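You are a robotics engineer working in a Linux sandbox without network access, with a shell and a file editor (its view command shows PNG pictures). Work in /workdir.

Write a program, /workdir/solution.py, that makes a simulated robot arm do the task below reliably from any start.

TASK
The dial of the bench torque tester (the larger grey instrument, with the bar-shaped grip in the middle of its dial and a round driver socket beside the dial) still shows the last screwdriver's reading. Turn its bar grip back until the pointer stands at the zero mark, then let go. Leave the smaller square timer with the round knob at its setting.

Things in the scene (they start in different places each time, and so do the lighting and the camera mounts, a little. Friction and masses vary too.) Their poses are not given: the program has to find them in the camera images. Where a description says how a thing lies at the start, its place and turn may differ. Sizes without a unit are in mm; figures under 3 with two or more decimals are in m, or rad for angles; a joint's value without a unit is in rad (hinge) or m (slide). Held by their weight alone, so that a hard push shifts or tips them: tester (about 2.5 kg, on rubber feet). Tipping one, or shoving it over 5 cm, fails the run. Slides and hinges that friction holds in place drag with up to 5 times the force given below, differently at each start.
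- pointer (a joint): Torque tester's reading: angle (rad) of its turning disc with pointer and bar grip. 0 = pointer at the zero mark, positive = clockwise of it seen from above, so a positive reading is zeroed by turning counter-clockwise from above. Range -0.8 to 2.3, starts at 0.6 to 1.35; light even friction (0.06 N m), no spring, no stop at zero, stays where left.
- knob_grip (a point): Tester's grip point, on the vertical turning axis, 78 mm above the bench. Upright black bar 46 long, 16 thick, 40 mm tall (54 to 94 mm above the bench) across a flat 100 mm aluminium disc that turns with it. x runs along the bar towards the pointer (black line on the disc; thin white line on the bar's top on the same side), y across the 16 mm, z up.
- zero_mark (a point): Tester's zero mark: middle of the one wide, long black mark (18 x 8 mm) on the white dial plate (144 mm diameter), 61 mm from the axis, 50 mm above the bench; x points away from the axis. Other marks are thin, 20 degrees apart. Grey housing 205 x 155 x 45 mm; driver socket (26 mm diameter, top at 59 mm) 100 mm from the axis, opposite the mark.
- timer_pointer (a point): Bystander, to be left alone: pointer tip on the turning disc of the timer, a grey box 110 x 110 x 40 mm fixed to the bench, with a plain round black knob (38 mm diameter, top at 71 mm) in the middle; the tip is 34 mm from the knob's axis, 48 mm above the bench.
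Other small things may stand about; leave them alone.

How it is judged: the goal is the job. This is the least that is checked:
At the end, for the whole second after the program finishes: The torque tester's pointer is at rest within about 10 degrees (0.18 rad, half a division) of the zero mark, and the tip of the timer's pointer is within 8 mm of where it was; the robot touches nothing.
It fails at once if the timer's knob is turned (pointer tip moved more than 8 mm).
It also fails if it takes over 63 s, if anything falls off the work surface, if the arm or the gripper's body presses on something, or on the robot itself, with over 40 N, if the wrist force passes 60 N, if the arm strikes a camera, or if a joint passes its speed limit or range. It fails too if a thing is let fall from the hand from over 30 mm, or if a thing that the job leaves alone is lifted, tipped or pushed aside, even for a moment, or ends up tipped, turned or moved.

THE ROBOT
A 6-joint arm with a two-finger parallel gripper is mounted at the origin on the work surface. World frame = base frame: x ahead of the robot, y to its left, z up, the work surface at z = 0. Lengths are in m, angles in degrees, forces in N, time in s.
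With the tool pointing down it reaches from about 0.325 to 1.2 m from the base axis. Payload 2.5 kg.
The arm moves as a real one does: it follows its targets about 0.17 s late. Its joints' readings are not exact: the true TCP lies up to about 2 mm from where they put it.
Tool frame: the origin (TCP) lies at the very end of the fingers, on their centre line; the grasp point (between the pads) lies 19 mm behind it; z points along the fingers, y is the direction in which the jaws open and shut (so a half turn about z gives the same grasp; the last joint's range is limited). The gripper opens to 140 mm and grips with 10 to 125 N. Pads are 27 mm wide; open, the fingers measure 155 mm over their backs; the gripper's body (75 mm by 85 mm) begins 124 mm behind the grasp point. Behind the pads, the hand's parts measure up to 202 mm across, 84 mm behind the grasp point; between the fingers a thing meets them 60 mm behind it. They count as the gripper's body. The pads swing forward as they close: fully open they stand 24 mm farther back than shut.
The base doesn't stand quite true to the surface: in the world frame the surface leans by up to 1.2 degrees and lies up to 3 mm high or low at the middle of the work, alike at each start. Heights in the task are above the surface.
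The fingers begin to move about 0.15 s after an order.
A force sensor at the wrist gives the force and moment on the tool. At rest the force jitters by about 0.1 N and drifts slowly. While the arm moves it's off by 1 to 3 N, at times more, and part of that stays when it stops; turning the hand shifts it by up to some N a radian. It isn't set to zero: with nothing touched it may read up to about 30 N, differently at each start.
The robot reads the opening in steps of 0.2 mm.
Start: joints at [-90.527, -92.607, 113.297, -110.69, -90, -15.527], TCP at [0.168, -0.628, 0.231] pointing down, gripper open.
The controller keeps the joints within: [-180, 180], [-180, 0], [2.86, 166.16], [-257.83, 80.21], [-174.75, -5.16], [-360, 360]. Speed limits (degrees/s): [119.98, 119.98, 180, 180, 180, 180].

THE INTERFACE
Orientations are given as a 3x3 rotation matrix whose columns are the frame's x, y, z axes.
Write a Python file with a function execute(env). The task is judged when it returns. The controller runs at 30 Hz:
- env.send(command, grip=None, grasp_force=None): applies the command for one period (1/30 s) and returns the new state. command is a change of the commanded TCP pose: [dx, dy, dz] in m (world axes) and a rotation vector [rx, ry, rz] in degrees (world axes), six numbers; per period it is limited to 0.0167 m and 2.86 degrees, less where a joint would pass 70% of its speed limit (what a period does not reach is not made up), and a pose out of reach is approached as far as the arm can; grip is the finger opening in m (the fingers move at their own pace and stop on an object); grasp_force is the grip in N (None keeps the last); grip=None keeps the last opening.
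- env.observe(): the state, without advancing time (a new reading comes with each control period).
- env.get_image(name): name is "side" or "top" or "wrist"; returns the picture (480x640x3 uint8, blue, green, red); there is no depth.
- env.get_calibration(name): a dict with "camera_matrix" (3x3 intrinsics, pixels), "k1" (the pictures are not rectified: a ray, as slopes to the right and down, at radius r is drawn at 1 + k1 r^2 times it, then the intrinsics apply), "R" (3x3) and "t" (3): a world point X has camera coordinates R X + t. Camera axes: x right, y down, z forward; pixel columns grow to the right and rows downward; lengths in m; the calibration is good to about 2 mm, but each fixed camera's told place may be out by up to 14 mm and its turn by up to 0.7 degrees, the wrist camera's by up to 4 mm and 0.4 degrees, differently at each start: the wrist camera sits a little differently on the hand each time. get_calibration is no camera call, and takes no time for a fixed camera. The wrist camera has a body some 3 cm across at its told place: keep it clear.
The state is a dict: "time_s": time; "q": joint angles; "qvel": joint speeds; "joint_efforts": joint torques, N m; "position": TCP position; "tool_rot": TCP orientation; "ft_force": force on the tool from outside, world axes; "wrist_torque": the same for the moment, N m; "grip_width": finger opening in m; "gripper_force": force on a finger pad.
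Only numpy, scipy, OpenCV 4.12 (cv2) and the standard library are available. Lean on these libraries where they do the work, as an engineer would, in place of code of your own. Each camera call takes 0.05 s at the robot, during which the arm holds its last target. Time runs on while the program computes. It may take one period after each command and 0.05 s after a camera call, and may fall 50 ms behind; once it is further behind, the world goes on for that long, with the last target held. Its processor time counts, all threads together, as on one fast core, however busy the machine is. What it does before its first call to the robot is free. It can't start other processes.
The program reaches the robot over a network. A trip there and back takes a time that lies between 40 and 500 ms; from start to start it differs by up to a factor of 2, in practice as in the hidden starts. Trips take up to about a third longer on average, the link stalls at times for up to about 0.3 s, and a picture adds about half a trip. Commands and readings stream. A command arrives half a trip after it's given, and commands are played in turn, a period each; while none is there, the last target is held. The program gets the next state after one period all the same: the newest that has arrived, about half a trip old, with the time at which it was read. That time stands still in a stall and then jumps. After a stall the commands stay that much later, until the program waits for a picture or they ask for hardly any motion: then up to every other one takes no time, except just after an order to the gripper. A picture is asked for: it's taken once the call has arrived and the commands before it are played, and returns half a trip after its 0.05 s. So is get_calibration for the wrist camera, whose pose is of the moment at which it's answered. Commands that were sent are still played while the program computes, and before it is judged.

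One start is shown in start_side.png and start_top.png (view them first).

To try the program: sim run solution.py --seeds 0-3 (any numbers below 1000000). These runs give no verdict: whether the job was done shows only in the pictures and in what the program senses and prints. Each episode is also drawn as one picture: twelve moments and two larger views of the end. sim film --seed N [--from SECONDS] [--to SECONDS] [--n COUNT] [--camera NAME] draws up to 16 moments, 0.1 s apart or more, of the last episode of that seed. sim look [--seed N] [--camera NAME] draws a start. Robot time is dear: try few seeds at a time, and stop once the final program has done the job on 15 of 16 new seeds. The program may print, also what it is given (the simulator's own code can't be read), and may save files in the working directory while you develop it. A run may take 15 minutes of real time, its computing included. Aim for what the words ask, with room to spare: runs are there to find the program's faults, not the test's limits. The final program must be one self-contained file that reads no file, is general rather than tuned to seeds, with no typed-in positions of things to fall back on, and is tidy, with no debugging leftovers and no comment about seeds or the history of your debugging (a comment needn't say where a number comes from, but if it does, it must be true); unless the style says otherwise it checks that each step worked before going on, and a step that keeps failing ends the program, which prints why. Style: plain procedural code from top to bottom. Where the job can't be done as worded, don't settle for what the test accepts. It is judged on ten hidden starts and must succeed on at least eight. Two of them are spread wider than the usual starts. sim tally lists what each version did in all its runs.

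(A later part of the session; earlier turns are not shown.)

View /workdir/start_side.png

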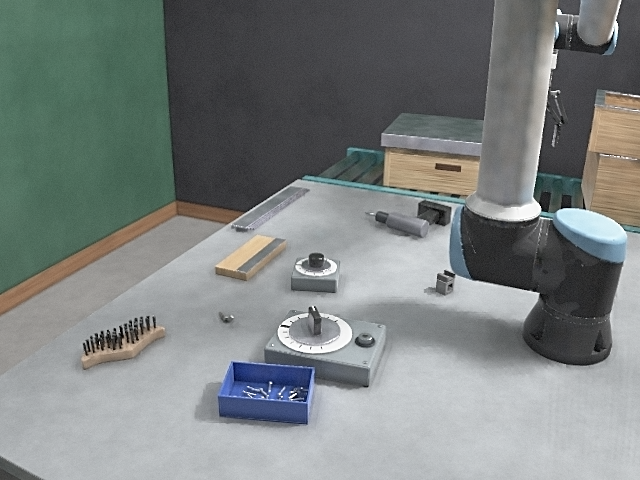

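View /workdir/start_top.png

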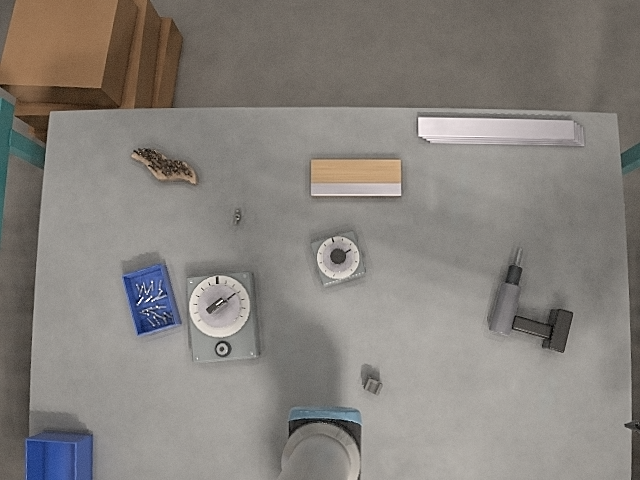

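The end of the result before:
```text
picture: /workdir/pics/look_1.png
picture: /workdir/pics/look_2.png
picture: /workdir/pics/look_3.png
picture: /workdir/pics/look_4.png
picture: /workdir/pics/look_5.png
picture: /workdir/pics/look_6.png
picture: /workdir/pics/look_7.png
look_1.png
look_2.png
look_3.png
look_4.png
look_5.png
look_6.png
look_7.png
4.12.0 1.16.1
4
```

```bash
cd /workdir; python3 -c "
import cv2,numpy as np
I=[cv2.imread(f'pics/look_{i}.png') for i in range(1,7)]
print(I[0].shape)
cv2.imwrite('m.png',np.vstack([np.hstack(I[:3]),np.hstack(I[3:])]))"
```

View /workdir/m.png

View /workdir/pics/look_7.png

```text
(480, 640, 3)
```

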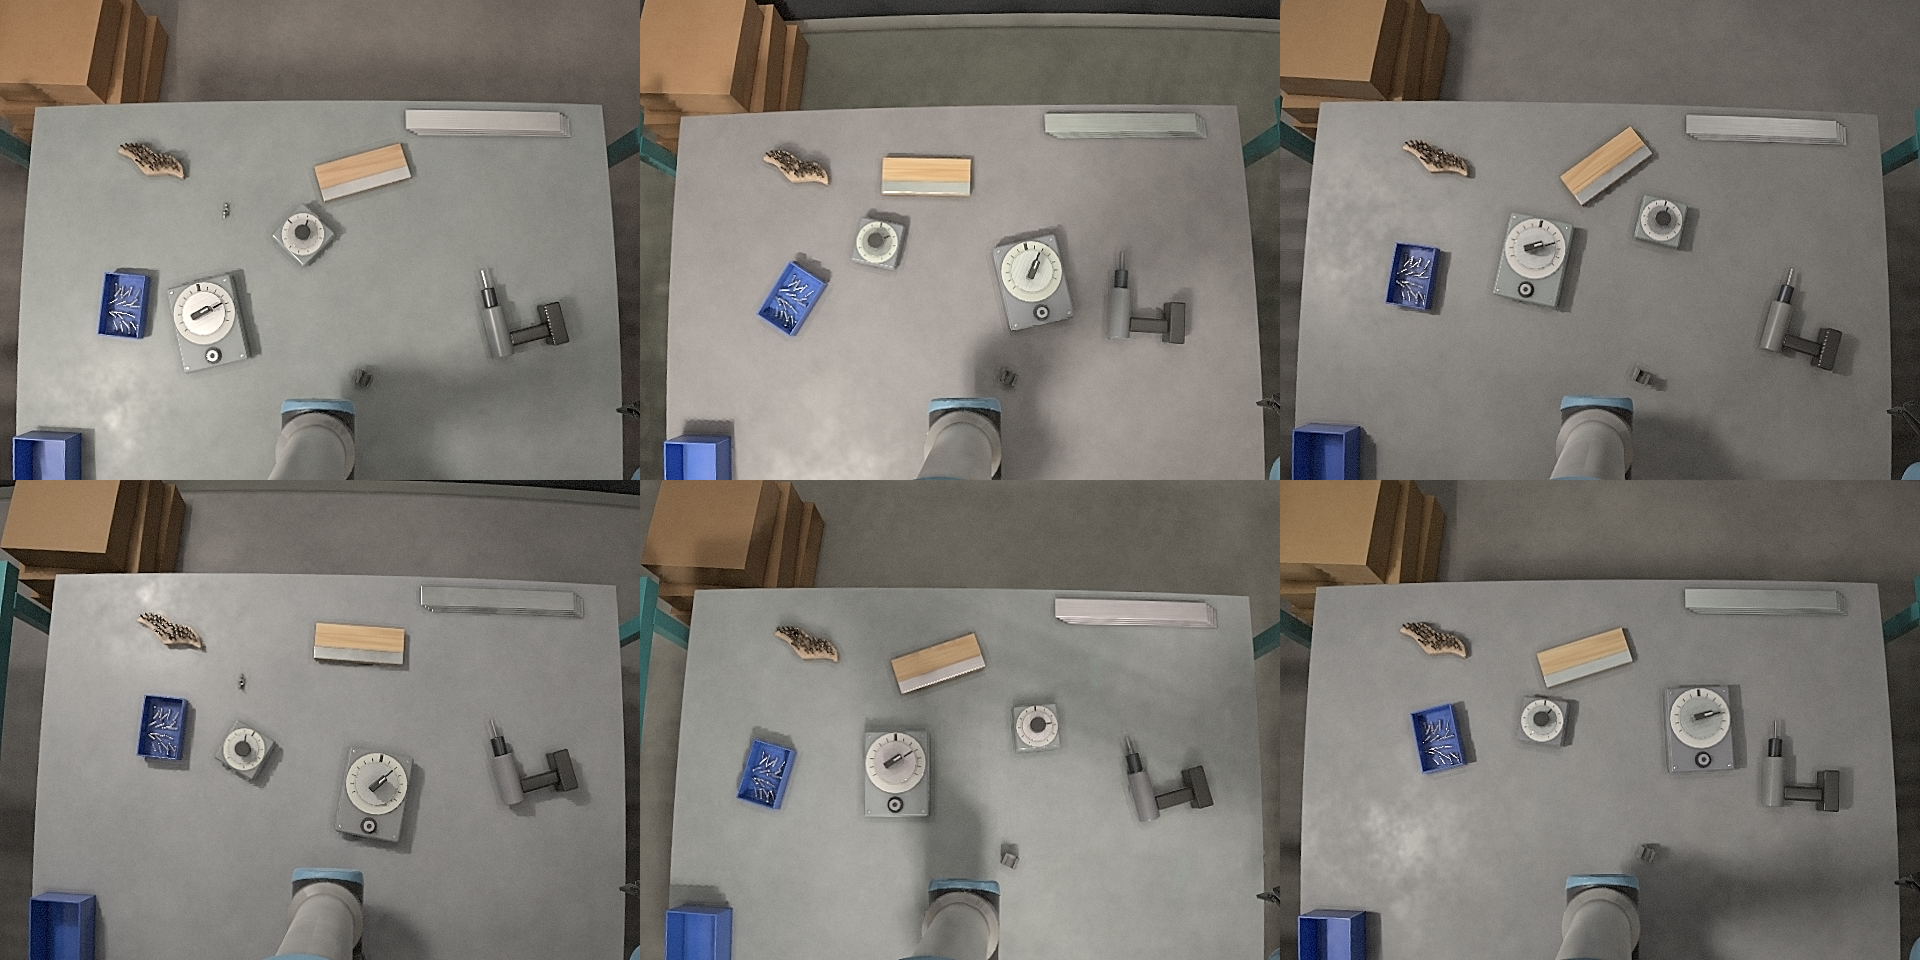

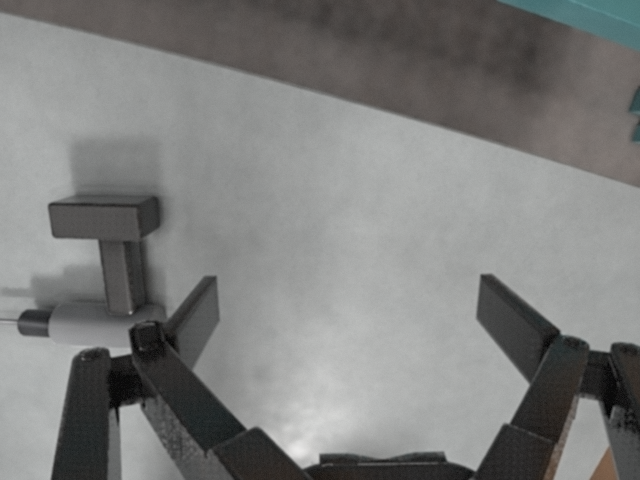

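```bash
cd /workdir; mkdir -p data; cat > probe.py <<'E'
import numpy as np, pickle
np.set_printoptions(precision=4,suppress=True)
def execute(env):
    s=env.observe(); print(s)
    d={}
    for n in ['top','side','wrist']:
        c=env.get_calibration(n); R=np.array(c['R']);t=np.array(c['t'])
        print(n,c,'pos',-R.T@t, env.observe()['time_s'])
        d[n]=(env.get_image(n),c)
    T=np.array(s['tool_rot']);print('cam in tool',T.T@(-R.T@t-s['position']),T.T@R.T)
    pickle.dump(d,open('data/probe.pkl','wb'))
    for i in range(10): print(env.send([0]*6)['time_s'])
E
sim run probe.py --seeds 0
```

```text
seed 0: ran (4.21 s)
  peaks (forces smoothed over 0.04 s; joint_speed as a share of its limit): {'wrist_N': 0.03, 'joint_speed': 0.0}
  printed:
    {'time_s': 0.0, 'q': array([ -90.5285,  -92.6078,  113.299 , -110.6893,  -90.0003,  -15.5302]), 'qvel': array([ 0.0285, -0.0135, -0.148 , -0.0145, -0.1457, -0.0018]), 'joint_efforts': array([  0.0204, -40.5414, -44.6096,  -4.2688,  -0.0242,   0.0086]), 'position': array([ 0.1682, -0.6278,  0.2312]), 'tool_rot': array([[ 0.2588, -0.9659, -0.    ],
           [-0.9659, -0.2588,  0.    ],
           [-0.    , -0.    , -1.    ]]), 'ft_force': array([  3.8982,   7.5762, -12.6955]), 'wrist_torque': array([ 0.2612, -0.0131,  0.0732]), 'gripper_force': 0.0, 'grip_width': 0.13991900000000002}
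    top {'camera_matrix': array([[555.8888,   0.    , 328.6022],
           [  0.    , 555.8888, 244.8541],
           [  0.    ,   0.    ,   1.    ]]), 'k1': -0.12960262094974265, 'R': array([[-0.013 , -0.9999,  0.0064],
           [-0.9908,  0.0121, -0.1348],
           [ 0.1347, -0.0081, -0.9909]]), 't': array([-0.0174,  0.6094,  1.2715])} pos [ 0.4323 -0.0145  1.3421] 0.0
    side {'camera_matrix': array([[587.8064,   0.    , 318.3785],
           [  0.    , 587.8064, 241.7775],
           [  0.    ,   0.    ,   1.    ]]), 'k1': -0.17524359539143103, 'R': array([[-0.9133, -0.4068,  0.019 ],
           [-0.1814,  0.3647, -0.9133],
           [ 0.3646, -0.8376, -0.4069]]), 't': array([0.5365, 0.1914, 1.1765])} pos [0.0958 1.1338 0.6434] 0.425
    wrist {'camera_matrix': array([[397.3995,   0.    , 323.2144],
           [  0.    , 397.3995, 235.13  ],
           [  0.    ,   0.    ,   1.    ]]), 'k1': -0.05978104280482636, 'R': array([[-0.9658, -0.2593,  0.0001],
           [-0.2511,  0.9353,  0.2493],
           [-0.0647,  0.2407, -0.9684]]), 't': array([0.011 , 0.5966, 0.6235])} pos [ 0.2008 -0.7052  0.455 ] 1.475
    cam in tool [ 0.0831 -0.0114 -0.2239] [[ 0.0005 -0.9684 -0.2493]
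     [ 1.      0.0004  0.0002]
     [-0.0001 -0.2493  0.9684]]
    2.175
    2.225
    2.2583
    2.3
    2.3333
    2.3667
    2.3833
    2.3833
    2.4167
    2.45
seed 0 drawn, picture: /workdir/pics/film_1_0.png
1 run
```

```bash
cd /workdir; for i in 1 2 3 4 5 6; do cp pics/look_$i.png data/top_$((i-1)).png; done; for s in $(seq 6 35); do p=$(sim look --seed $s --camera top | sed 's/picture: //'); cp $p data/top_$s.png; done; sim tally
cat > toptest.py <<'E'
import cv2,numpy as np,pickle,time
from scipy import ndimage
cal=pickle.load(open('data/probe.pkl','rb'))['top'][1]
def project(cal,P):
    c=P@np.asarray(cal['R']).T+cal['t']; s=c[...,:2]/c[...,2:]
    s=s*(1+cal['k1']*(s**2).sum(-1,keepdims=True)); K=np.asarray(cal['camera_matrix'])
    return s@K[:2,:2].T+K[:2,2]
def sample(g,cal,P):
    return cv2.remap(g,project(cal,P).astype(np.float32),None,cv2.INTER_LINEAR,borderMode=cv2.BORDER_REPLICATE)
out=[]
for s in range(36):
    im=cv2.imread(f'data/top_{s}.png'); g=im.min(2).astype(np.float32)
    t=time.time()
    st=0.002
    X,Y=np.meshgrid(np.arange(0.15,1.1,st),np.arange(-.75,.75,st),indexing='ij')
    P=np.dstack([X,Y,np.full_like(X,.05)])
    m=sample(g,cal,P)
    r=np.hypot(*np.mgrid[-41:42,-41:42])*st
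    T=np.where(r<.072,1.,0.).astype(np.float32); T[r<.010]=-1.5
    M=((r<.010)|((r>.05)&(r<.081))).astype(np.float32)
    sc=np.nan_to_num(cv2.matchTemplate(m,T,cv2.TM_CCOEFF_NORMED,mask=M))
    i,j=np.unravel_index(sc.argmax(),sc.shape); b=sc[i,j]
    sc[max(i-25,0):i+25,max(j-25,0):j+25]=0
    print(s,P[i+41,j+41].round(3),round(b,2),round(sc.max(),2),round(time.time()-t,2))
    u,v=project(cal,P[i+41,j+41]).astype(int)
    out.append(cv2.resize(im[v-60:v+60,u-60:u+60],None,fx=1.7,fy=1.7))
cv2.imwrite('m.png',np.vstack([np.hstack(out[k:k+9]) for k in range(0,36,9)]))
E
python3 toptest.py
```

View /workdir/m.png

```text
version 1, probe.py: 1 runs, on seeds 0; peak wrist force 0 N, highest fall 0 mm, largest shift of a thing to be left alone 0 mm
The program as it stands hasn't run.
0 [0.452 0.268 0.05 ] 0.67 0.42 0.1
1 [ 0.544 -0.17   0.05 ] 0.73 0.34 0.09
2 [0.602 0.15  0.05 ] 0.76 0.42 0.09
3 [ 0.47  -0.134  0.05 ] 0.72 0.44 0.09
4 [0.522 0.148 0.05 ] 0.63 0.39 0.09
5 [ 0.624 -0.24   0.05 ] 0.8 0.32 0.08
6 [0.528 0.068 0.05 ] 0.71 0.46 0.08
7 [ 0.554 -0.054  0.05 ] 0.78 0.45 0.08
8 [0.476 0.184 0.05 ] 0.75 0.39 0.09
9 [ 0.61 -0.14  0.05] 0.75 0.5 0.08
10 [0.57 0.1  0.05] 0.75 0.43 0.09
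11 [0.376 0.212 0.05 ] 0.59 0.56 0.08
12 [ 0.574 -0.094  0.05 ] 0.74 0.48 0.09
13 [ 0.602 -0.256  0.05 ] 0.77 0.44 0.09
14 [ 0.464 -0.24   0.05 ] 0.77 0.43 0.09
15 [0.638 0.132 0.05 ] 0.77 0.38 0.08
16 [ 0.522 -0.158  0.05 ] 0.77 0.46 0.08
17 [0.544 0.21  0.05 ] 0.7 0.47 0.08
18 [ 0.508 -0.21   0.05 ] 0.77 0.4 0.08
19 [ 0.522 -0.036  0.05 ] 0.76 0.46 0.08
20 [ 0.534 -0.198  0.05 ] 0.76 0.41 0.1
21 [0.52  0.252 0.05 ] 0.72 0.42 0.1
22 [ 0.538 -0.066  0.05 ] 0.76 0.41 0.1
23 [0.656 0.106 0.05 ] 0.79 0.41 0.09
24 [ 0.55  -0.134  0.05 ] 0.79 0.47 0.1
25 [0.592 0.136 0.05 ] 0.7 0.38 0.1
26 [0.484 0.182 0.05 ] 0.73 0.42 0.1
27 [ 0.638 -0.256  0.05 ] 0.77 0.42 0.09
28 [0.646 0.158 0.05 ] 0.72 0.38 0.09
29 [0.58 0.17 0.05] 0.81 0.42 0.09
30 [0.484 0.104 0.05 ] 0.76 0.46 0.08
31 [ 0.554 -0.274  0.05 ] 0.74 0.54 0.09
32 [ 0.424 -0.24   0.05 ] 0.73 0.32 0.09
33 [ 0.48  -0.264  0.05 ] 0.68 0.41 0.09
34 [0.378 0.226 0.05 ] 0.7 0.46 0.1
35 [ 0.6   -0.108  0.05 ] 0.76 0.39 0.09
```

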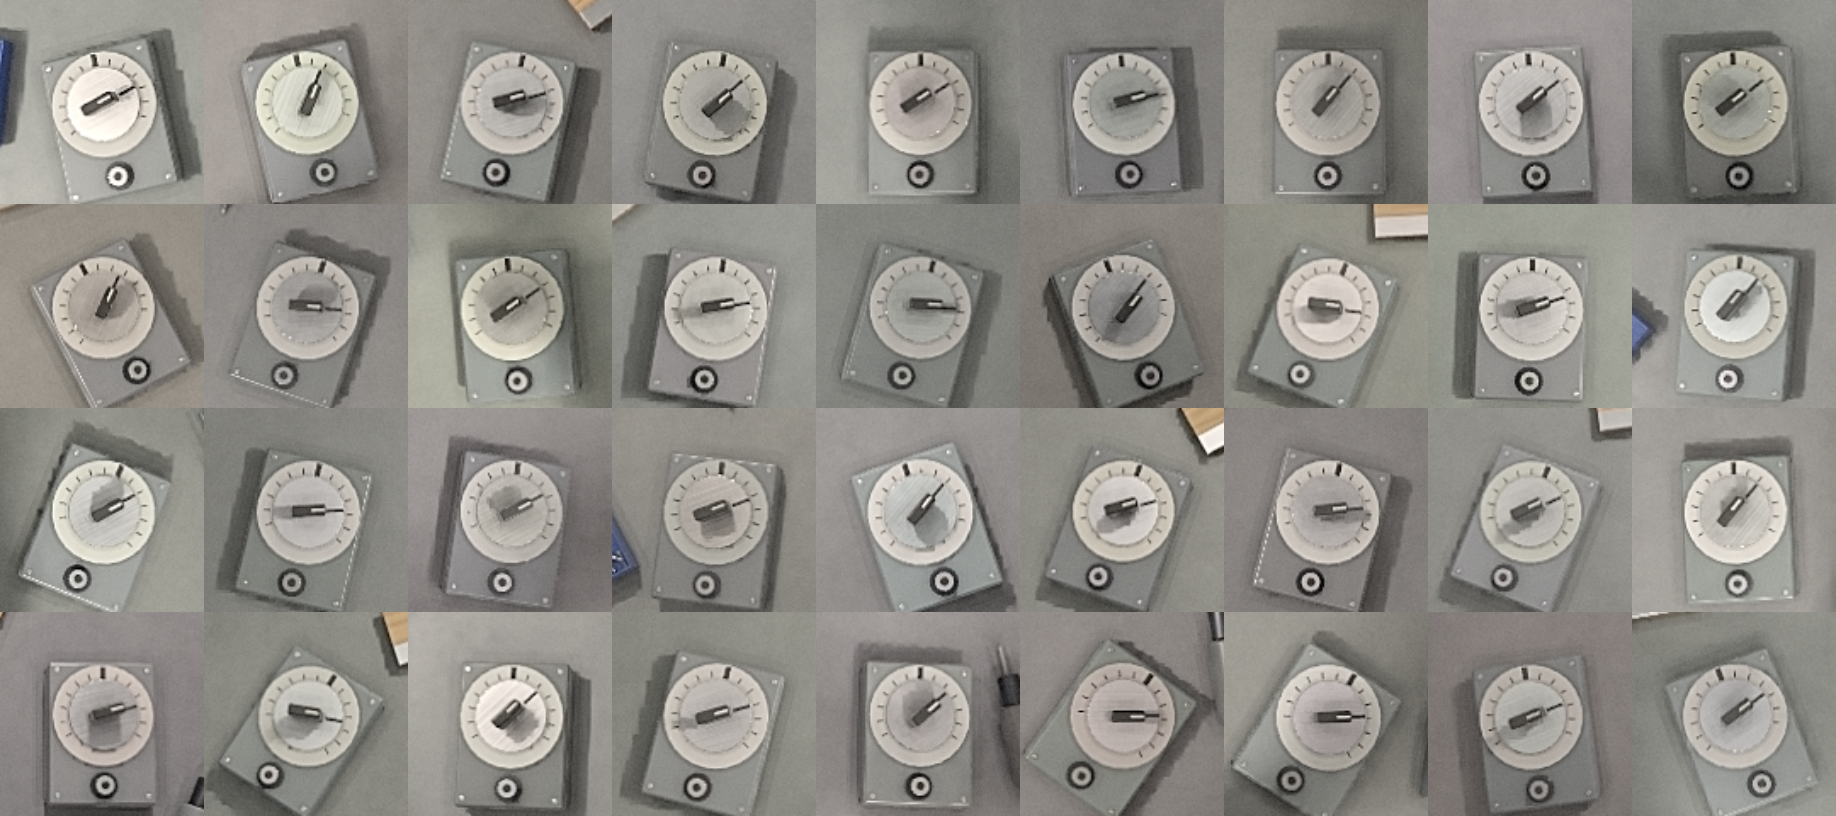

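```bash
cd /workdir; cat > base.py <<'E'
import cv2
import numpy as np
from scipy.optimize import least_squares
from scipy.spatial.transform import Rotation

PERIOD = 1 / 30
PLATE_RADIUS = 0.072
PLATE_HEIGHT = 0.050

def wrap(a): return (a+np.pi)%(2*np.pi)-np.pi
def project(cal, points):
    camera = points @ np.asarray(cal["R"]).T + np.asarray(cal["t"])
    slopes = camera[..., :2] / camera[..., 2:]
    slopes = slopes * (1 + cal["k1"] * (slopes ** 2).sum(-1, keepdims=True))
    matrix = np.asarray(cal["camera_matrix"])
    return slopes @ matrix[:2, :2].T + matrix[:2, 2]

def sample(grey, cal, points):
    pixels = project(cal, points).astype(np.float32)
    return cv2.remap(grey, pixels, None, cv2.INTER_LINEAR, borderMode=cv2.BORDER_REPLICATE)

def find_plate(grey, cal, xr, yr, dbg=False):
    step = 0.002
    x, y = np.meshgrid(np.arange(*xr, step), np.arange(*yr, step), indexing="ij")
    points = np.dstack([x, y, np.full_like(x, PLATE_HEIGHT)])
    plan = cv2.GaussianBlur(np.log(sample(grey, cal, points) + 10), (0, 0), 1.2)
    gx, gy = np.gradient(plan)
    size = np.hypot(gx, gy) + 0.01
    dx, dy = np.mgrid[-40:41, -40:41] * step
    r = np.hypot(dx, dy) + 1e-9
    ring = np.exp(-0.5 * ((r - PLATE_RADIUS) / 0.0015) ** 2)
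    ring /= ring.sum()
    score = -cv2.filter2D(gx / size, -1, ring * dx / r, borderType=cv2.BORDER_CONSTANT) - cv2.filter2D(gy / size, -1, ring * dy / r, borderType=cv2.BORDER_CONSTANT)
    best = np.unravel_index(score.argmax(), score.shape)
    if dbg:
        b=score[best]; i,j=best; score[max(i-25,0):i+25,max(j-25,0):j+25]=0; return points[best],b,score.max()
    return points[best], score[best]

def down(yaw):
    c, s = np.cos(yaw), np.sin(yaw)
    return np.array([[c, s, 0], [s, -c, 0], [0, 0, -1]])
def tool_yaw(state):
    R=np.asarray(state['tool_rot']); return np.arctan2(R[1,0],R[0,0])
def move(env, pose, goal, speed=.3, rate=1.0):
    def polar(p): return np.array([np.hypot(p[0],p[1]),np.arctan2(p[1],p[0]),p[2],p[3]])
    a,b=polar(pose),polar(goal)
    d=b-a
    length=np.linalg.norm([d[0],d[1]*max(a[0],b[0]),d[2]])
    n=int(np.ceil(max(length/speed*1.57,abs(d[3])/rate*1.57,.4)/PERIOD))
    for k in range(1,n+1):
        r,az,z,yaw=a+d*(.5-.5*np.cos(np.pi*k/n))
        new=np.array([r*np.cos(az),r*np.sin(az),z,yaw])
        dd=new-pose
        s=env.send([*dd[:3],0,0,np.degrees(dd[3])]); pose[:]=new
    t0=s['time_s']
    for k in range(90):
        s=env.send([0]*6)
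        if np.linalg.norm(s['position']-pose[:3])<.002 and abs(wrap(tool_yaw(s)-pose[3]))<.01 and np.abs(s['qvel']).max()<.5: break
    print('settle',k,s['time_s'],(s['position']-pose[:3])*1e3,np.degrees(wrap(tool_yaw(s)-pose[3])),s['tool_rot'][:,2],s['ft_force'])
    return s
E
python3 - <<'E'
from base import *
import pickle
cal=pickle.load(open('data/probe.pkl','rb'))['top'][1]
for s in range(36):
    g=cv2.cvtColor(cv2.imread(f'data/top_{s}.png'),cv2.COLOR_BGR2GRAY).astype(np.float32)
    print(s,*[np.round(v,2) for v in find_plate(g,cal,(.1,1.1),(-.8,.8),True)],end=' | ')
E
cat base.py > probe.py; cat >> probe.py <<'E'
import pickle
np.set_printoptions(precision=4,suppress=True)
def execute(env):
    s=env.observe(); pose=np.r_[s['position'],tool_yaw(s)]
    im=env.get_image('top');cal=env.get_calibration('top')
    c,sc=find_plate(cv2.cvtColor(im,cv2.COLOR_BGR2GRAY).astype(np.float32),cal,(.1,1.1),(-.8,.8))
    print(c,sc); D=[]
    move(env,pose,np.r_[c[:2],pose[2],0.3])
    for yaw in (0.3,-0.5,-1.3):
        s=move(env,pose,np.r_[c[:2],.13,yaw])
        D.append((env.get_image('wrist'),env.get_calibration('wrist'),s,c))
    pickle.dump(D,open('data/w_%d_%d.pkl'%(c[0]*1000,c[1]*1000),'wb'))
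E
sim run probe.py --seeds 0,20,11 || sim run probe.py --seeds 0-1; ls data/*.pkl
```

```text
0 [0.45 0.27 0.05] 0.88 0.33 | 1 [ 0.54 -0.17  0.05] 0.86 0.32 | 2 [0.6  0.15 0.05] 0.84 0.36 | 3 [ 0.47 -0.13  0.05] 0.85 0.39 | 4 [0.52 0.15 0.05] 0.79 0.33 | 5 [ 0.62 -0.24  0.05] 0.89 0.35 | 6 [0.53 0.07 0.05] 0.89 0.34 | 7 [ 0.56 -0.05  0.05] 0.88 0.44 | 8 [0.48 0.18 0.05] 0.91 0.35 | 9 [ 0.61 -0.14  0.05] 0.84 0.34 | 10 [0.57 0.1  0.05] 0.87 0.34 | 11 [0.38 0.21 0.05] 0.79 0.41 | 12 [ 0.57 -0.09  0.05] 0.85 0.39 | 13 [ 0.6  -0.26  0.05] 0.87 0.36 | 14 [ 0.46 -0.24  0.05] 0.88 0.45 | 15 [0.64 0.13 0.05] 0.86 0.41 | 16 [ 0.52 -0.16  0.05] 0.86 0.36 | 17 [0.55 0.21 0.05] 0.85 0.33 | 18 [ 0.51 -0.21  0.05] 0.88 0.34 | 19 [ 0.52 -0.04  0.05] 0.86 0.39 | 20 [ 0.53 -0.2   0.05] 0.86 0.38 | 21 [0.52 0.25 0.05] 0.87 0.4 | 22 [ 0.54 -0.07  0.05] 0.88 0.39 | 23 [0.66 0.11 0.05] 0.85 0.44 | 24 [ 0.55 -0.13  0.05] 0.89 0.35 | 25 [0.59 0.14 0.05] 0.78 0.43 | 26 [0.48 0.18 0.05] 0.83 0.34 | 27 [ 0.64 -0.26  0.05] 0.84 0.43 | 28 [0.65 0.16 0.05] 0.81 0.43 | 29 [0.58 0.17 0.05] 0.9 0.38 | 30 [0.48 0.1  0.05] 0.89 0.34 | 31 [ 0.55 -0.27  0.05] 0.75 0.34 | 32 [ 0.42 -0.24  0.05] 0.88 0.38 | 33 [ 0.48 -0.26  0.05] 0.88 0.32 | 34 [0.38 0.23 0.05] 0.82 0.42 | 35 [ 0.6  -0.11  0.05] 0.87 0.32 | seed 0: ran (17.83 s, 0.07 s of it while the program computed)
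  peaks (forces smoothed over 0.04 s; joint_speed as a share of its limit): {'wrist_N': 1.82, 'joint_speed': 0.31}
  printed:
    [0.452 0.268 0.05 ] 0.87593985
    settle 18 7.4833 [ 0.1893 -0.2807  0.0272] -0.03247497582212394 [-0.  0. -1.] [  1.5351   5.9654 -12.8385]
    settle 25 8.875 [-0.0513 -0.0345  0.1829] -0.0029107340498381964 [-0.0002 -0.     -1.    ] [  1.394    5.8369 -12.8996]
    settle 24 12.0833 [ 0.0136 -0.0051  0.029 ] 0.031453608450332085 [ 0.  0. -1.] [  2.3648   7.2407 -12.7001]
    settle 23 15.3 [ 0.0328 -0.0192  0.04  ] 0.033888209455838515 [ 0.  0. -1.] [  3.7925   7.5698 -12.6367]
seed 20: ran (15.58 s, 0.08 s of it while the program computed)
  peaks (forces smoothed over 0.04 s; joint_speed as a share of its limit): {'wrist_N': 2.15, 'joint_speed': 0.3}
  printed:
    [ 0.514 -0.224  0.05 ] 0.8982657
    settle 25 4.5667 [-0.0774 -0.3612  0.0037] -0.07248812828374085 [ 0. -0. -1.] [ 7.3893 -3.2108  1.8081]
    settle 25 6.025 [-0.025   0.0321  0.2341] -0.000907832707457212 [-0.0001  0.0001 -1.    ] [ 7.1588 -3.7683  1.6958]
    settle 25 9.3833 [0.0045 0.0069 0.0021] 0.03278411382430558 [-0. -0. -1.] [ 7.3449 -2.2987  1.8845]
    settle 27 12.8083 [ 0.0116  0.0333 -0.0195] 0.028750688455352093 [-0.  0. -1.] [ 8.3624 -1.7773  1.6633]
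seed 11: ran (16.63 s, 0.09 s of it while the program computed)
  peaks (forces smoothed over 0.04 s; joint_speed as a share of its limit): {'wrist_N': 2.09, 'joint_speed': 0.3}
  printed:
    [0.35  0.238 0.05 ] 0.88026947
    settle 17 7.625 [ 0.2387 -0.18    0.024 ] -0.03558104879485369 [ 0.0001  0.     -1.    ] [-5.3996  4.0599 -4.3706]
    settle 21 8.8833 [-0.0528  0.0115  0.1357] -0.002465508865774106 [-0. -0. -1.] [-5.269   4.0182 -4.3809]
    settle 20 11.625 [-0.0298  0.0347 -0.0295] 0.034981433056462126 [-0.  0. -1.] [-5.4218  3.7638 -4.4444]
    settle 21 14.4417 [-0.05    0.0408 -0.0421] 0.03245028826333078 [-0. -0. -1.] [-5.95    3.7582 -4.3537]
seed 0 drawn, picture: /workdir/pics/film_4_0.png
seed 11 drawn, picture: /workdir/pics/film_4_11.png
seed 20 drawn, picture: /workdir/pics/film_4_20.png
3 run
data/probe.pkl
data/w_350_238.pkl
data/w_452_268.pkl
data/w_514_-223.pkl
```

```bash
cd /workdir; python3 - <<'E'
from base import *
import pickle,glob
rows=[];rr=[]
for f in sorted(glob.glob('data/w_*.pkl')):
    D=pickle.load(open(f,'rb')); rows.append(np.hstack([d[0] for d in D]))
    q=[]
    for im,cal,s,c in D:
        g=cv2.cvtColor(im,cv2.COLOR_BGR2GRAY).astype(np.float32)
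        p,sc=find_plate(g,cal,(c[0]-.13,c[0]+.13),(c[1]-.13,c[1]+.13));print(p,sc)
        x,y=np.meshgrid(np.arange(.09,-.12,-.0004),np.arange(.09,-.09,-.0004),indexing='ij')
        q.append(sample(im,cal,np.dstack([x,y,0*x])+p))
    rr.append(np.hstack(q))
cv2.imwrite('m.png',np.vstack(rows));cv2.imwrite('m2.png',np.vstack(rr))
E
```

View /workdir/m.png

View /workdir/m2.png

```text
[0.366 0.236 0.05 ] 0.8369723
[0.364 0.238 0.05 ] 0.83978975
[0.364 0.24  0.05 ] 0.8260622
[0.44  0.262 0.05 ] 0.8496821
[0.44  0.264 0.05 ] 0.8416789
[0.44  0.266 0.05 ] 0.8239182
[ 0.516 -0.212  0.05 ] 0.88417864
[ 0.516 -0.21   0.05 ] 0.8928526
[ 0.516 -0.208  0.05 ] 0.90222347
```

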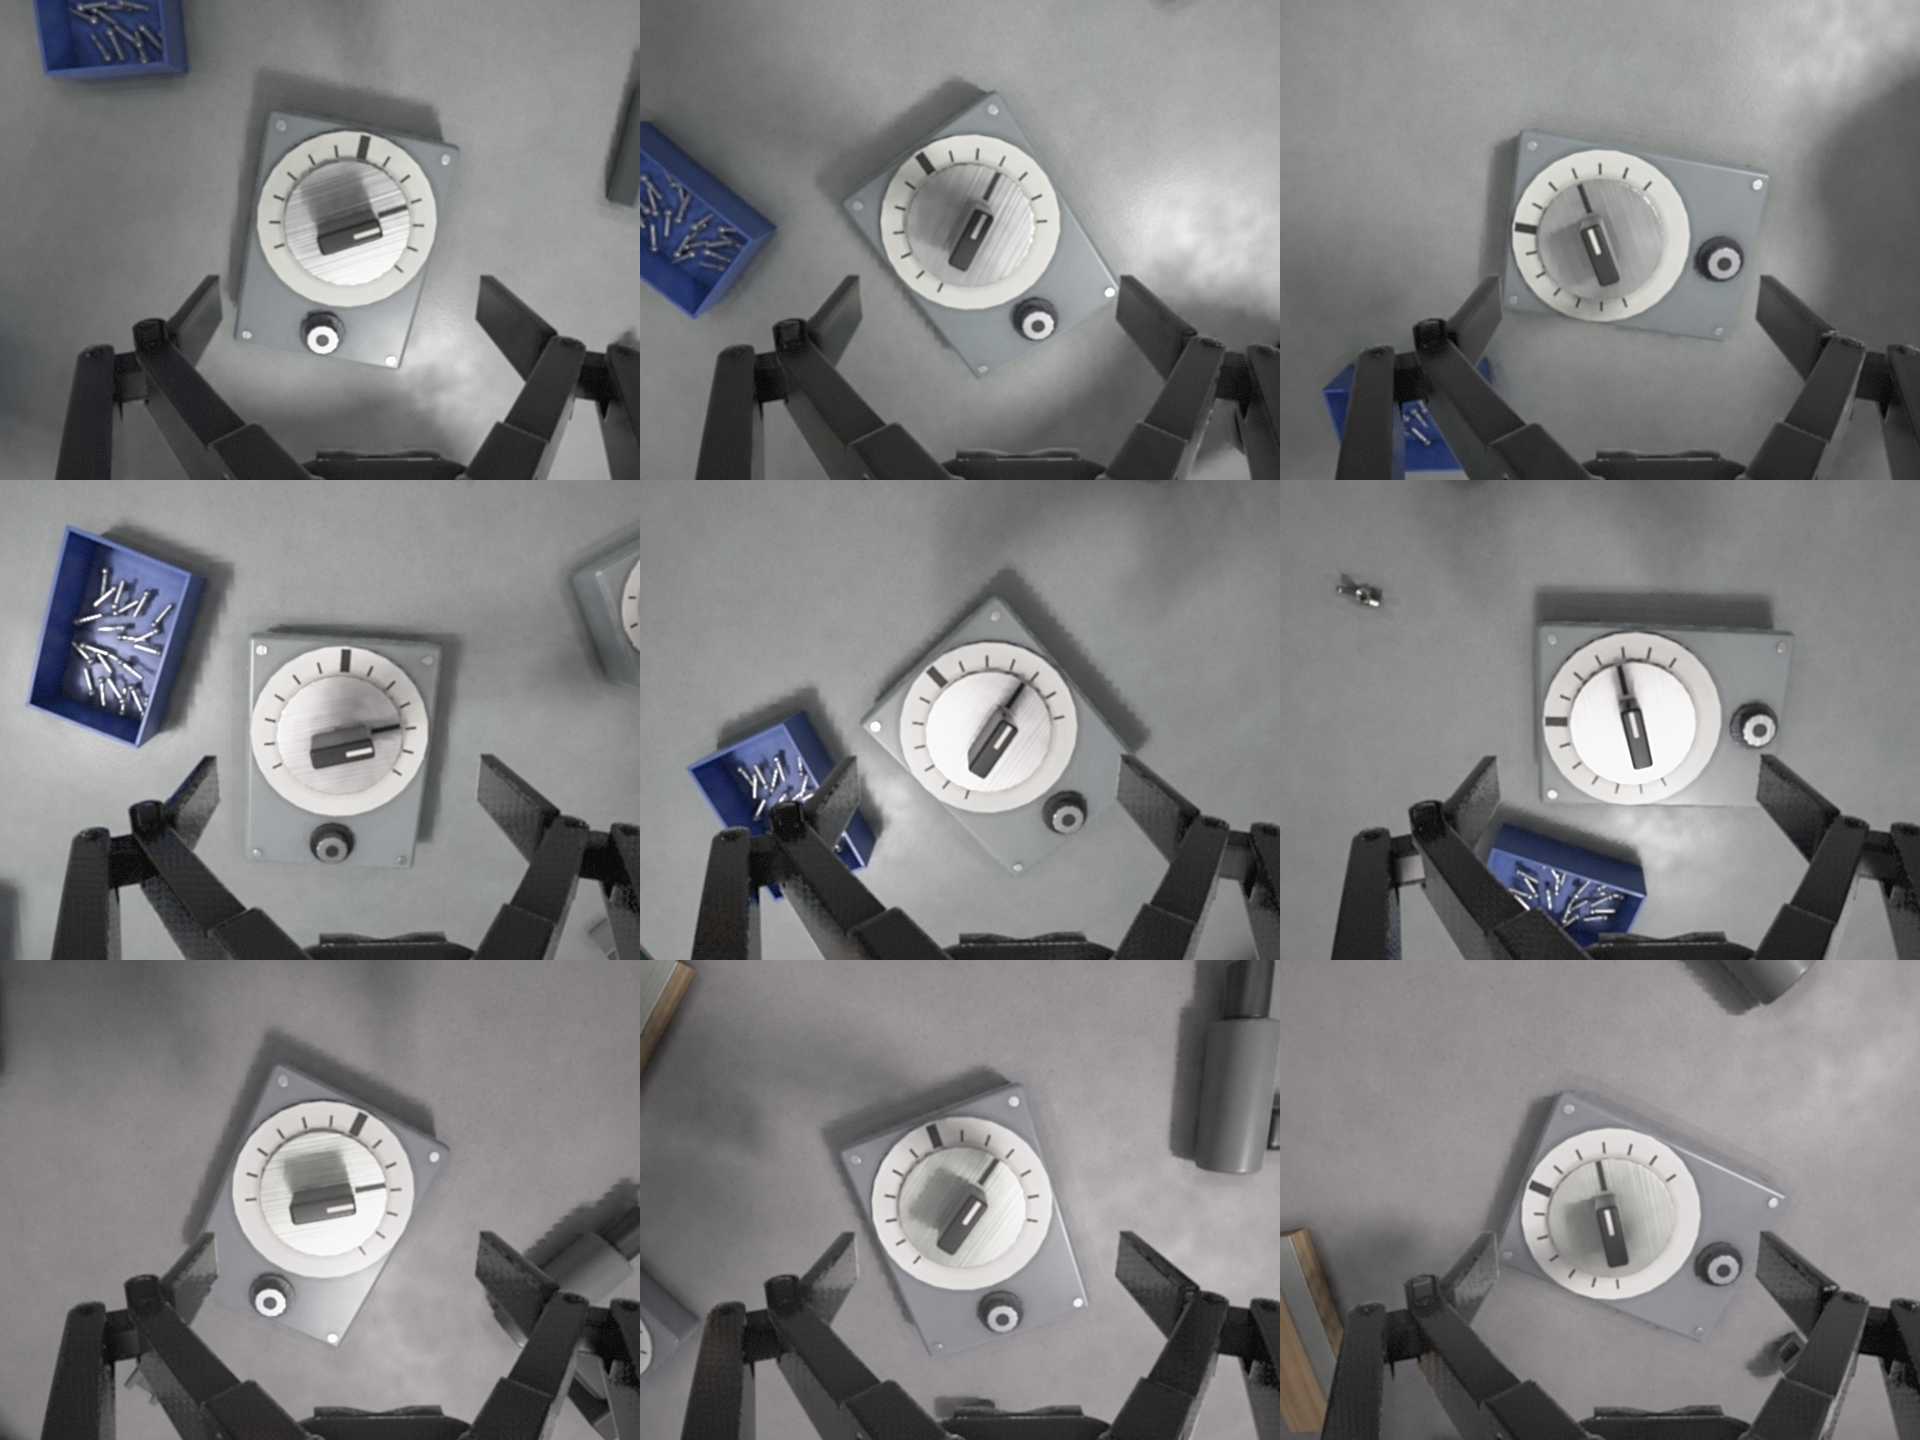

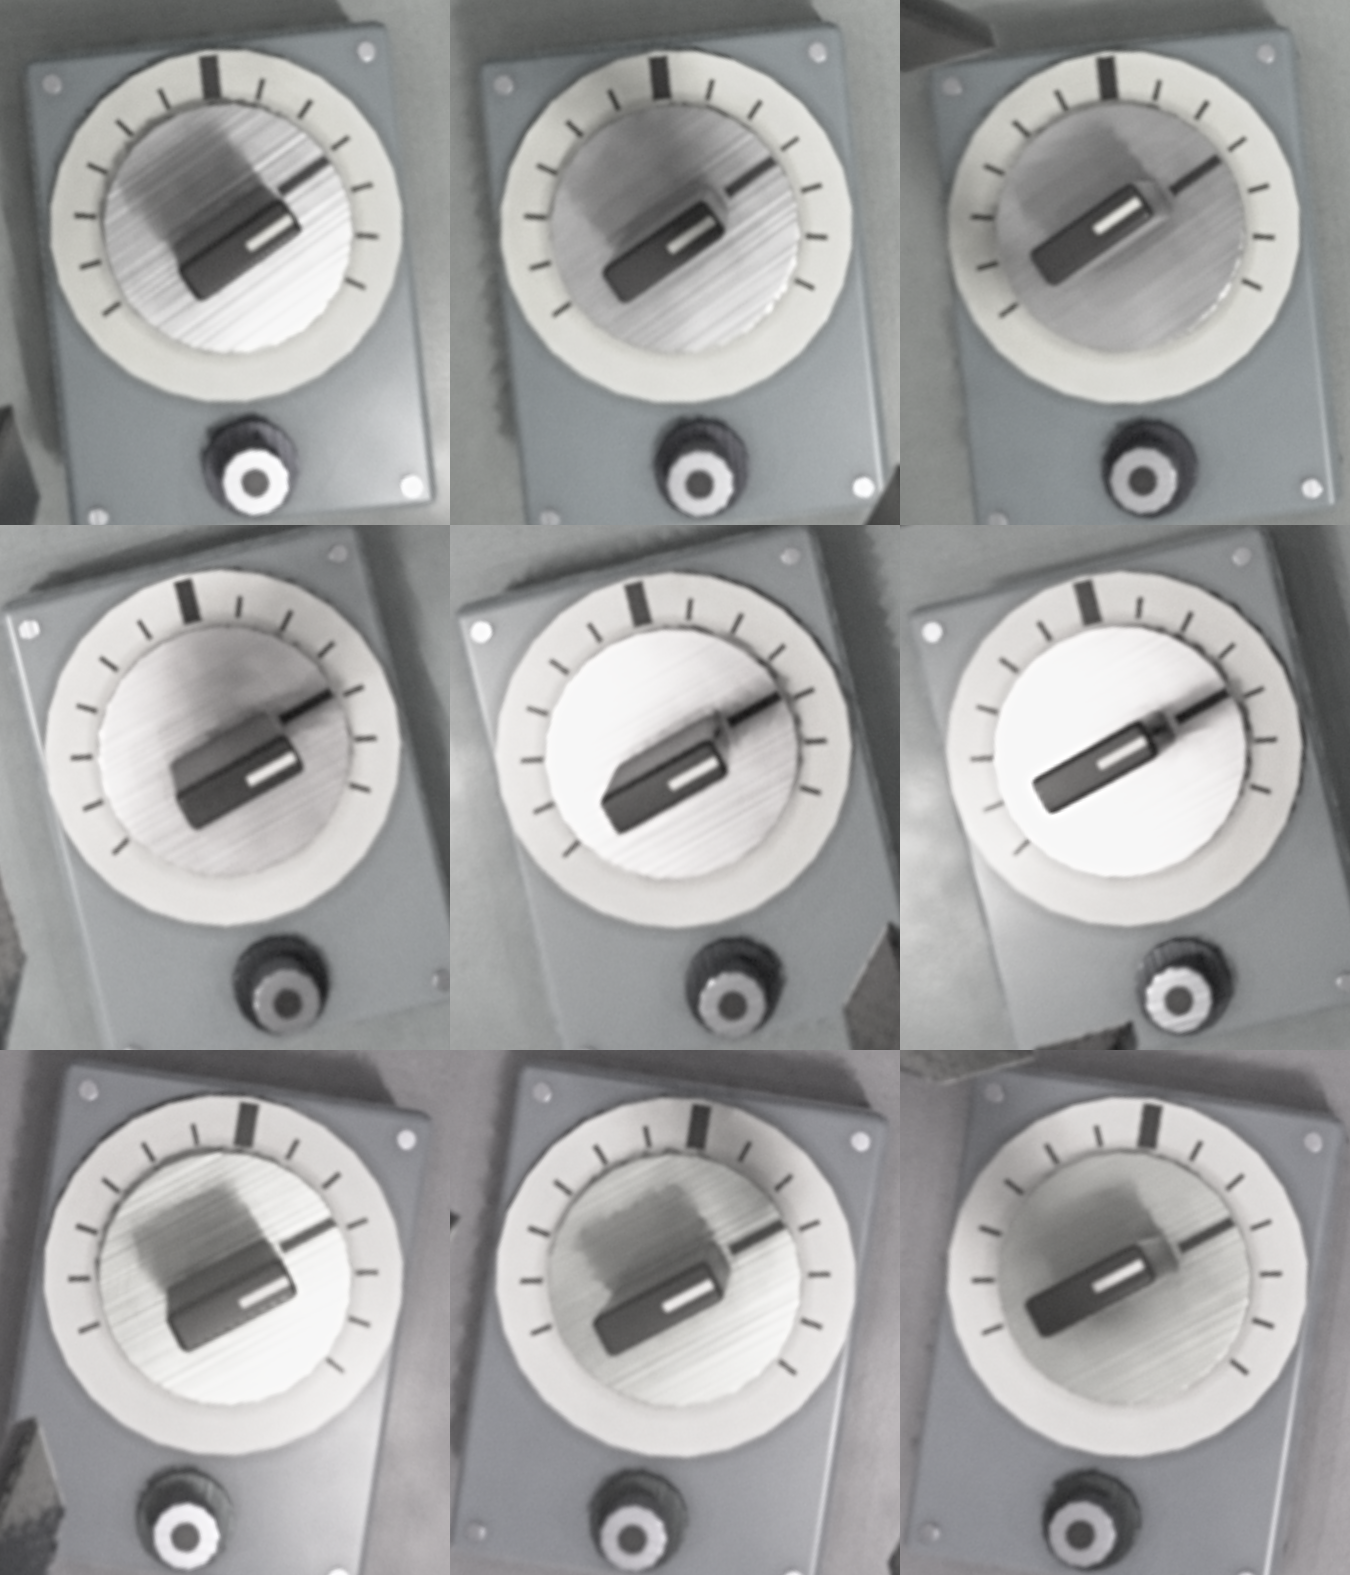

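```bash
cd /workdir; cat > solution.py <<'E'
"""Turn the torque tester's bar grip back to the zero mark.

The top camera finds the dial, the wrist camera measures its axis, zero mark and pointer,
and the hand turns the bar about that axis, lets go and reads the dial again.

A pose is [x, y, z, yaw] of the TCP with the tool pointing down. Yaws and bearings are in
rad, counter-clockwise from the world's x axis.
"""
import cv2
import numpy as np
from scipy.ndimage import gaussian_filter, gaussian_filter1d
from scipy.optimize import least_squares

PERIOD = 1 / 30

# The tester (m); "above plate" heights are measured from the white dial plate.
PLATE_RADIUS = 0.072
PLATE_HEIGHT = 0.050
DISC_ABOVE_PLATE = 0.004
BAR_THICKNESS = 0.016

# The hand.
LOOK_ABOVE_PLATE = 0.080
GRIP_ABOVE_PLATE = 0.017
FULL_OPENING = 0.140
APPROACH_OPENING = 0.055
GRIP_FORCE = 30
CONTACT_FORCE = 15
TURN_FORCE_LIMIT = 30

# Acceptance and retries.
SEARCH_X, SEARCH_Y = (0.1, 1.2), (-0.9, 0.9)
MIN_RIM_SCORE = 0.55
MIN_CONTRAST = 0.12
ZERO_TOLERANCE = np.radians(3)
ATTEMPTS = 3
LAST_ATTEMPT_START = 44


class StepFailed(Exception):
    """A step did not work; the message says why."""


def wrap(angle):
    return (angle + np.pi) % (2 * np.pi) - np.pi


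# ---------------------------------------------------------------- vision

def take_picture(env, name):
    """Return a camera's picture as log brightness, and its calibration."""
    grey = cv2.cvtColor(env.get_image(name), cv2.COLOR_BGR2GRAY)
    return np.log(grey.astype(np.float32) + 10), env.get_calibration(name)


def sample(picture, calibration, points):
    """Return the picture's values at a grid of world points."""
    camera = points @ np.asarray(calibration["R"]).T + np.asarray(calibration["t"])
    slopes = camera[..., :2] / camera[..., 2:]
    slopes *= 1 + calibration["k1"] * np.minimum((slopes ** 2).sum(-1, keepdims=True), 1)
    matrix = np.asarray(calibration["camera_matrix"])
    pixels = (slopes @ matrix[:2, :2].T + matrix[:2, 2]).astype(np.float32)
    return cv2.remap(picture, pixels, None, cv2.INTER_LINEAR, borderMode=cv2.BORDER_REPLICATE)


def polar_grid(centre, bearings, radii):
    """Return points on the level plane through centre, one row per bearing."""
    x, y = np.outer(np.cos(bearings), radii), np.outer(np.sin(bearings), radii)
    return centre + np.dstack([x, y, np.zeros_like(x)])


def find_plate(picture, calibration, x_range, y_range):
    """Return the rough centre of the bright circle that has the dial plate's size."""
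    step = 0.002
    x, y = np.meshgrid(np.arange(*x_range, step), np.arange(*y_range, step), indexing="ij")
    points = np.dstack([x, y, np.full_like(x, PLATE_HEIGHT)])
    gradient = np.array(np.gradient(gaussian_filter(sample(picture, calibration, points), 1.2)))
    gradient /= np.hypot(*gradient) + 0.01

    # The score is 1 where the picture darkens outwards all round the rim.
    offsets = np.mgrid[-40:41, -40:41] * step
    radius = np.maximum(np.hypot(*offsets), step)
    ring = np.exp(-0.5 * ((radius - PLATE_RADIUS) / 0.0015) ** 2)
    inwards = -offsets / radius * ring / ring.sum()
    score = sum(cv2.filter2D(part, -1, kernel, borderType=cv2.BORDER_CONSTANT)
                for part, kernel in zip(gradient, inwards))
    if score.max() < MIN_RIM_SCORE:
        raise StepFailed(f"no dial plate in the picture (rim score {score.max():.2f})")
    return points[np.unravel_index(score.argmax(), score.shape)]


def fit_plate(picture, calibration, centre):
    """Refine the plate's centre from its rim; the rim's apparent size gives the height."""
    bearings = np.radians(np.arange(0, 360, 2))
    radii = PLATE_RADIUS + np.linspace(-0.006, 0.006, 121)
    grid = polar_grid(centre, bearings, radii)
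    slope = gaussian_filter1d(sample(picture, calibration, grid), 5, axis=1, order=1)
    rim = grid[np.arange(len(bearings)), slope.argmin(axis=1), :2]
    fit = least_squares(lambda c: np.linalg.norm(rim - c[:2], axis=1) - c[2],
                        [*centre[:2], PLATE_RADIUS], loss="cauchy", f_scale=0.0004)
    if np.mean(np.abs(fit.fun) < 0.001) < 0.6:
        raise StepFailed("the dial plate's rim does not fit a circle")
    camera = -np.asarray(calibration["R"]).T @ np.asarray(calibration["t"])
    return camera + (np.array([*fit.x[:2], centre[2]]) - camera) * PLATE_RADIUS / fit.x[2]


def find_stripe(picture, calibration, centre, radii, width, name):
    """Return the bearing of the dark radial stripe of this width that spans these radii."""
    bearings = np.radians(np.arange(0, 360, 0.25))
    spine = polar_grid(centre, bearings, radii)
    across = np.stack([-np.sin(bearings), np.cos(bearings), 0 * bearings], axis=1)[:, None]

    def along(offset):
        return sample(picture, calibration, spine + across * offset * width)

    inside = np.maximum(along(-0.25), along(0.25))
    beside = np.minimum(along(-0.9), along(0.9))
    contrast = gaussian_filter1d(np.percentile(beside - inside, 30, axis=1), 3, mode="wrap")
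    bearing = bearings[contrast.argmax()]
    rival = contrast[np.abs(wrap(bearings - bearing)) > np.radians(12)].max()
    if contrast.max() < max(MIN_CONTRAST, 1.5 * rival):
        raise StepFailed(f"the {name} does not stand out (contrast {contrast.max():.2f})")
    return wrap(bearing)


def measure_dial(picture, calibration, near):
    """Return the plate's centre and the bearings of the zero mark and the pointer."""
    span = np.array([-0.14, 0.14])
    centre = find_plate(picture, calibration, near[0] + span, near[1] + span)
    for _ in range(2):
        centre = fit_plate(picture, calibration, centre)
    zero = find_stripe(picture, calibration, centre,
                       np.linspace(0.055, 0.067, 13), 0.008, "zero mark")
    pointer = find_stripe(picture, calibration, centre + [0, 0, DISC_ABOVE_PLATE],
                          np.linspace(0.029, 0.047, 19), 0.004, "pointer")
    return centre, zero, pointer


def locate_tester(env):
    """Return the rough centre of the dial plate, from the top camera."""
    for _ in range(ATTEMPTS):
        try:
            return find_plate(*take_picture(env, "top"), SEARCH_X, SEARCH_Y)
        except StepFailed as failure:
            reason = failure
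    raise StepFailed(f"top camera: {reason}")


def read_dial(env, pose):
    """Measure the dial below the hand, turning the hand a little if the view is poor."""
    for attempt in range(ATTEMPTS):
        if attempt:
            move(env, pose, pose + [0, 0, 0, 0.3])
        try:
            return measure_dial(*take_picture(env, "wrist"), pose)
        except StepFailed as failure:
            reason = failure
    raise StepFailed(f"wrist camera: {reason}")


# ---------------------------------------------------------------- motion

def pose_of(state):
    rotation = np.asarray(state["tool_rot"])
    return np.array([*state["position"], np.arctan2(rotation[1, 0], rotation[0, 0])])


def hold(env, seconds, **gripper):
    for _ in range(max(1, round(seconds / PERIOD))):
        state = env.send(np.zeros(6), **gripper)
    return state


def move(env, pose, goal, speed=0.4, turn_rate=1.2, force_limit=np.inf):
    """Move smoothly round the base to goal and come to rest; pose follows the commands."""
    start, end = (np.array([np.hypot(x, y), np.arctan2(y, x), z, yaw])
                  for x, y, z, yaw in (pose, goal))
    change = end - start
    length = np.linalg.norm(change[:3] * [1, max(start[0], end[0]), 1])
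    duration = max(0.4, np.pi / 2 * max(length / speed, abs(change[3]) / turn_rate))
    steps = int(np.ceil(duration / PERIOD))
    rest_force = np.array(env.observe()["ft_force"])

    for step in range(1, steps + round(3 / PERIOD)):
        share = 0.5 - 0.5 * np.cos(np.pi * min(step / steps, 1))
        radius, azimuth, z, yaw = start + share * change
        delta = np.array([radius * np.cos(azimuth), radius * np.sin(azimuth), z, yaw]) - pose
        state = env.send([*delta[:3], 0, 0, np.degrees(delta[3])])
        pose += delta
        force = np.linalg.norm(state["ft_force"] - rest_force)
        if force > force_limit:
            raise StepFailed(f"the hand met a force of {force:.0f} N")
        error = pose_of(state) - pose
        if (step >= steps and np.linalg.norm(error[:3]) < 0.002 and abs(wrap(error[3])) < 0.01
                and np.abs(state["qvel"]).max() < 0.5):
            return
    raise StepFailed("the arm did not reach its target")


def set_opening(env, opening):
    """Move the empty fingers to an opening."""
    for _ in range(round(4 / PERIOD)):
        if abs(hold(env, PERIOD, grip=opening)["grip_width"] - opening) < 0.003:
            return
    raise StepFailed("the fingers did not reach their opening")


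def grip_bar(env):
    """Close the fingers and check that the bar is between them."""
    for _ in range(round(4 / PERIOD)):
        state = hold(env, PERIOD, grip=0.0, grasp_force=GRIP_FORCE)
        if state["gripper_force"] > GRIP_FORCE / 2:
            break
    state = hold(env, 0.3)
    if abs(state["grip_width"] - BAR_THICKNESS) > 0.004:
        raise StepFailed(f"the fingers closed to {state['grip_width'] * 1000:.0f} mm, not on the bar")


# ---------------------------------------------------------------- the job

def survey_dial(env, pose, centre, pointer):
    """Return the plate's centre free of the wrist camera's mounting error, and the bearings.

    That error turns with the hand, so two views a quarter turn apart separate it from the
    centre. The hand ends up above the dial, in line with the bar.
    """
    grip_yaw = pose[3] + wrap(pointer - pose[3])
    rows, seen, heights = [], [], []
    for yaw in (grip_yaw + np.pi / 2, grip_yaw):
        move(env, pose, [*centre[:2], centre[2] + LOOK_ABOVE_PLATE, yaw])
        measured, zero, pointer = read_dial(env, pose)
        rows.append([1, np.exp(1j * pose[3])])
        seen.append(complex(*measured[:2]))
        heights.append(measured[2])
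    axis, mount_error = np.linalg.solve(rows, seen)
    if abs(mount_error) > 0.012 or np.ptp(heights) > 0.006:
        raise StepFailed("the two wrist views of the dial disagree")
    return np.array([axis.real, axis.imag, np.mean(heights)]), zero, pointer


def turn_bar(env, pose, centre, pointer, reading):
    """Grip the bar, turn it counter-clockwise by reading, let go and rise."""
    yaw = pose[3] + wrap(pointer - pose[3])
    look_height, grip_height = centre[2] + LOOK_ABOVE_PLATE, centre[2] + GRIP_ABOVE_PLATE
    hold(env, PERIOD, grip=APPROACH_OPENING)
    move(env, pose, [*centre[:2], look_height, yaw])
    set_opening(env, APPROACH_OPENING)
    try:
        move(env, pose, [*centre[:2], grip_height, yaw], speed=0.06, force_limit=CONTACT_FORCE)
        grip_bar(env)
        move(env, pose, pose + [0, 0, 0, reading], turn_rate=0.6, force_limit=TURN_FORCE_LIMIT)
    except StepFailed as failure:
        print(f"Turn broken off: {failure}.")
    set_opening(env, APPROACH_OPENING)
    move(env, pose, [*pose[:2], look_height, pose[3]], speed=0.12)
    set_opening(env, FULL_OPENING)


def zero_tester(env):
    pose = pose_of(env.observe())
    centre = locate_tester(env)

    # Travel high, and arrive with the wrist camera on the side away from the base.
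    outwards = np.arctan2(centre[1], centre[0])
    move(env, pose, [*centre[:2], pose[2], outwards])
    move(env, pose, [*centre[:2], centre[2] + LOOK_ABOVE_PLATE, outwards])
    centre, zero, pointer = read_dial(env, pose)

    centre, zero, pointer = survey_dial(env, pose, centre, pointer)
    reading = wrap(zero - pointer)
    print(f"The pointer stands {np.degrees(reading):.1f} degrees clockwise of zero.")

    for _ in range(ATTEMPTS):
        turn_bar(env, pose, centre, pointer, reading)
        _, zero, pointer = read_dial(env, pose)
        reading = wrap(zero - pointer)
        if abs(reading) < ZERO_TOLERANCE:
            print(f"Done: the pointer stands at {np.degrees(reading):.1f} degrees.")
            return
        if env.observe()["time_s"] > LAST_ATTEMPT_START:
            break
    raise StepFailed(f"the pointer still stands at {np.degrees(reading):.1f} degrees")


def execute(env):
    try:
        zero_tester(env)
    except StepFailed as failure:
        print(f"Stopped: {failure}.")
E
cat > off.py <<'E'
import solution as S,pickle,glob,cv2,numpy as np,time
np.set_printoptions(precision=2,suppress=True)
for f in sorted(glob.glob('data/w_*.pkl')):
    A=[];b=[]
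    for im,cal,s,c in pickle.load(open(f,'rb')):
        t=time.time();g=np.log(cv2.cvtColor(im,cv2.COLOR_BGR2GRAY).astype(np.float32)+10)
        c,z,p=S.measure_dial(g,cal,c);R=cal['R'];T=s['tool_rot']
        print(c*1e3,np.degrees([z,p,z-p]),T.T@(-R.T@cal['t']-s['position'])*1e3,round(time.time()-t,2))
        A.append([1,np.exp(1j*S.pose_of(s)[3])]);b.append(complex(*c[:2])*1e3)
    x=np.linalg.lstsq(A,b,rcond=None)[0];print(x,np.abs(A@x-b))
E
python3 off.py
```

```text
[364.51 234.83  42.98] [  6.  -55.5  61.5] [  83.14  -11.41 -223.66] 0.03
[361.94 238.35  43.01] [  6.25 -54.75  61.  ] [  83.13  -11.35 -223.82] 0.03
[362.76 242.55  42.95] [  6.25 -54.5   60.75] [  83.14  -11.36 -223.84] 0.04
[367.37+239.54j  -4.15  -3.65j] [0.02 0.04 0.02]
[439.8  262.48  45.62] [ 13.5  -61.75  75.25] [  83.15  -11.4  -223.68] 0.04
[438.75 265.08  45.32] [ 13.75 -61.75  75.5 ] [  83.14  -11.34 -223.82] 0.04
[439.95 267.71  45.15] [ 14.   -61.25  75.25] [  83.12  -11.34 -223.81] 0.03
[442.41+265.01j  -3.25  -1.66j] [0.02 0.04 0.02]
[ 515.84 -211.21   49.11] [ -8.5  -62.75  54.25] [  83.13  -11.4  -223.6 ] 0.03
[ 515.01 -209.98   49.24] [ -8.75 -62.25  53.5 ] [  83.13  -11.35 -223.83] 0.03
[ 515.32 -208.59   49.31] [ -8.5  -62.25  53.75] [  83.14  -11.34 -223.85] 0.03
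[516.85-209.64j  -1.43  -1.19j] [0.01 0.02 0.01]
```

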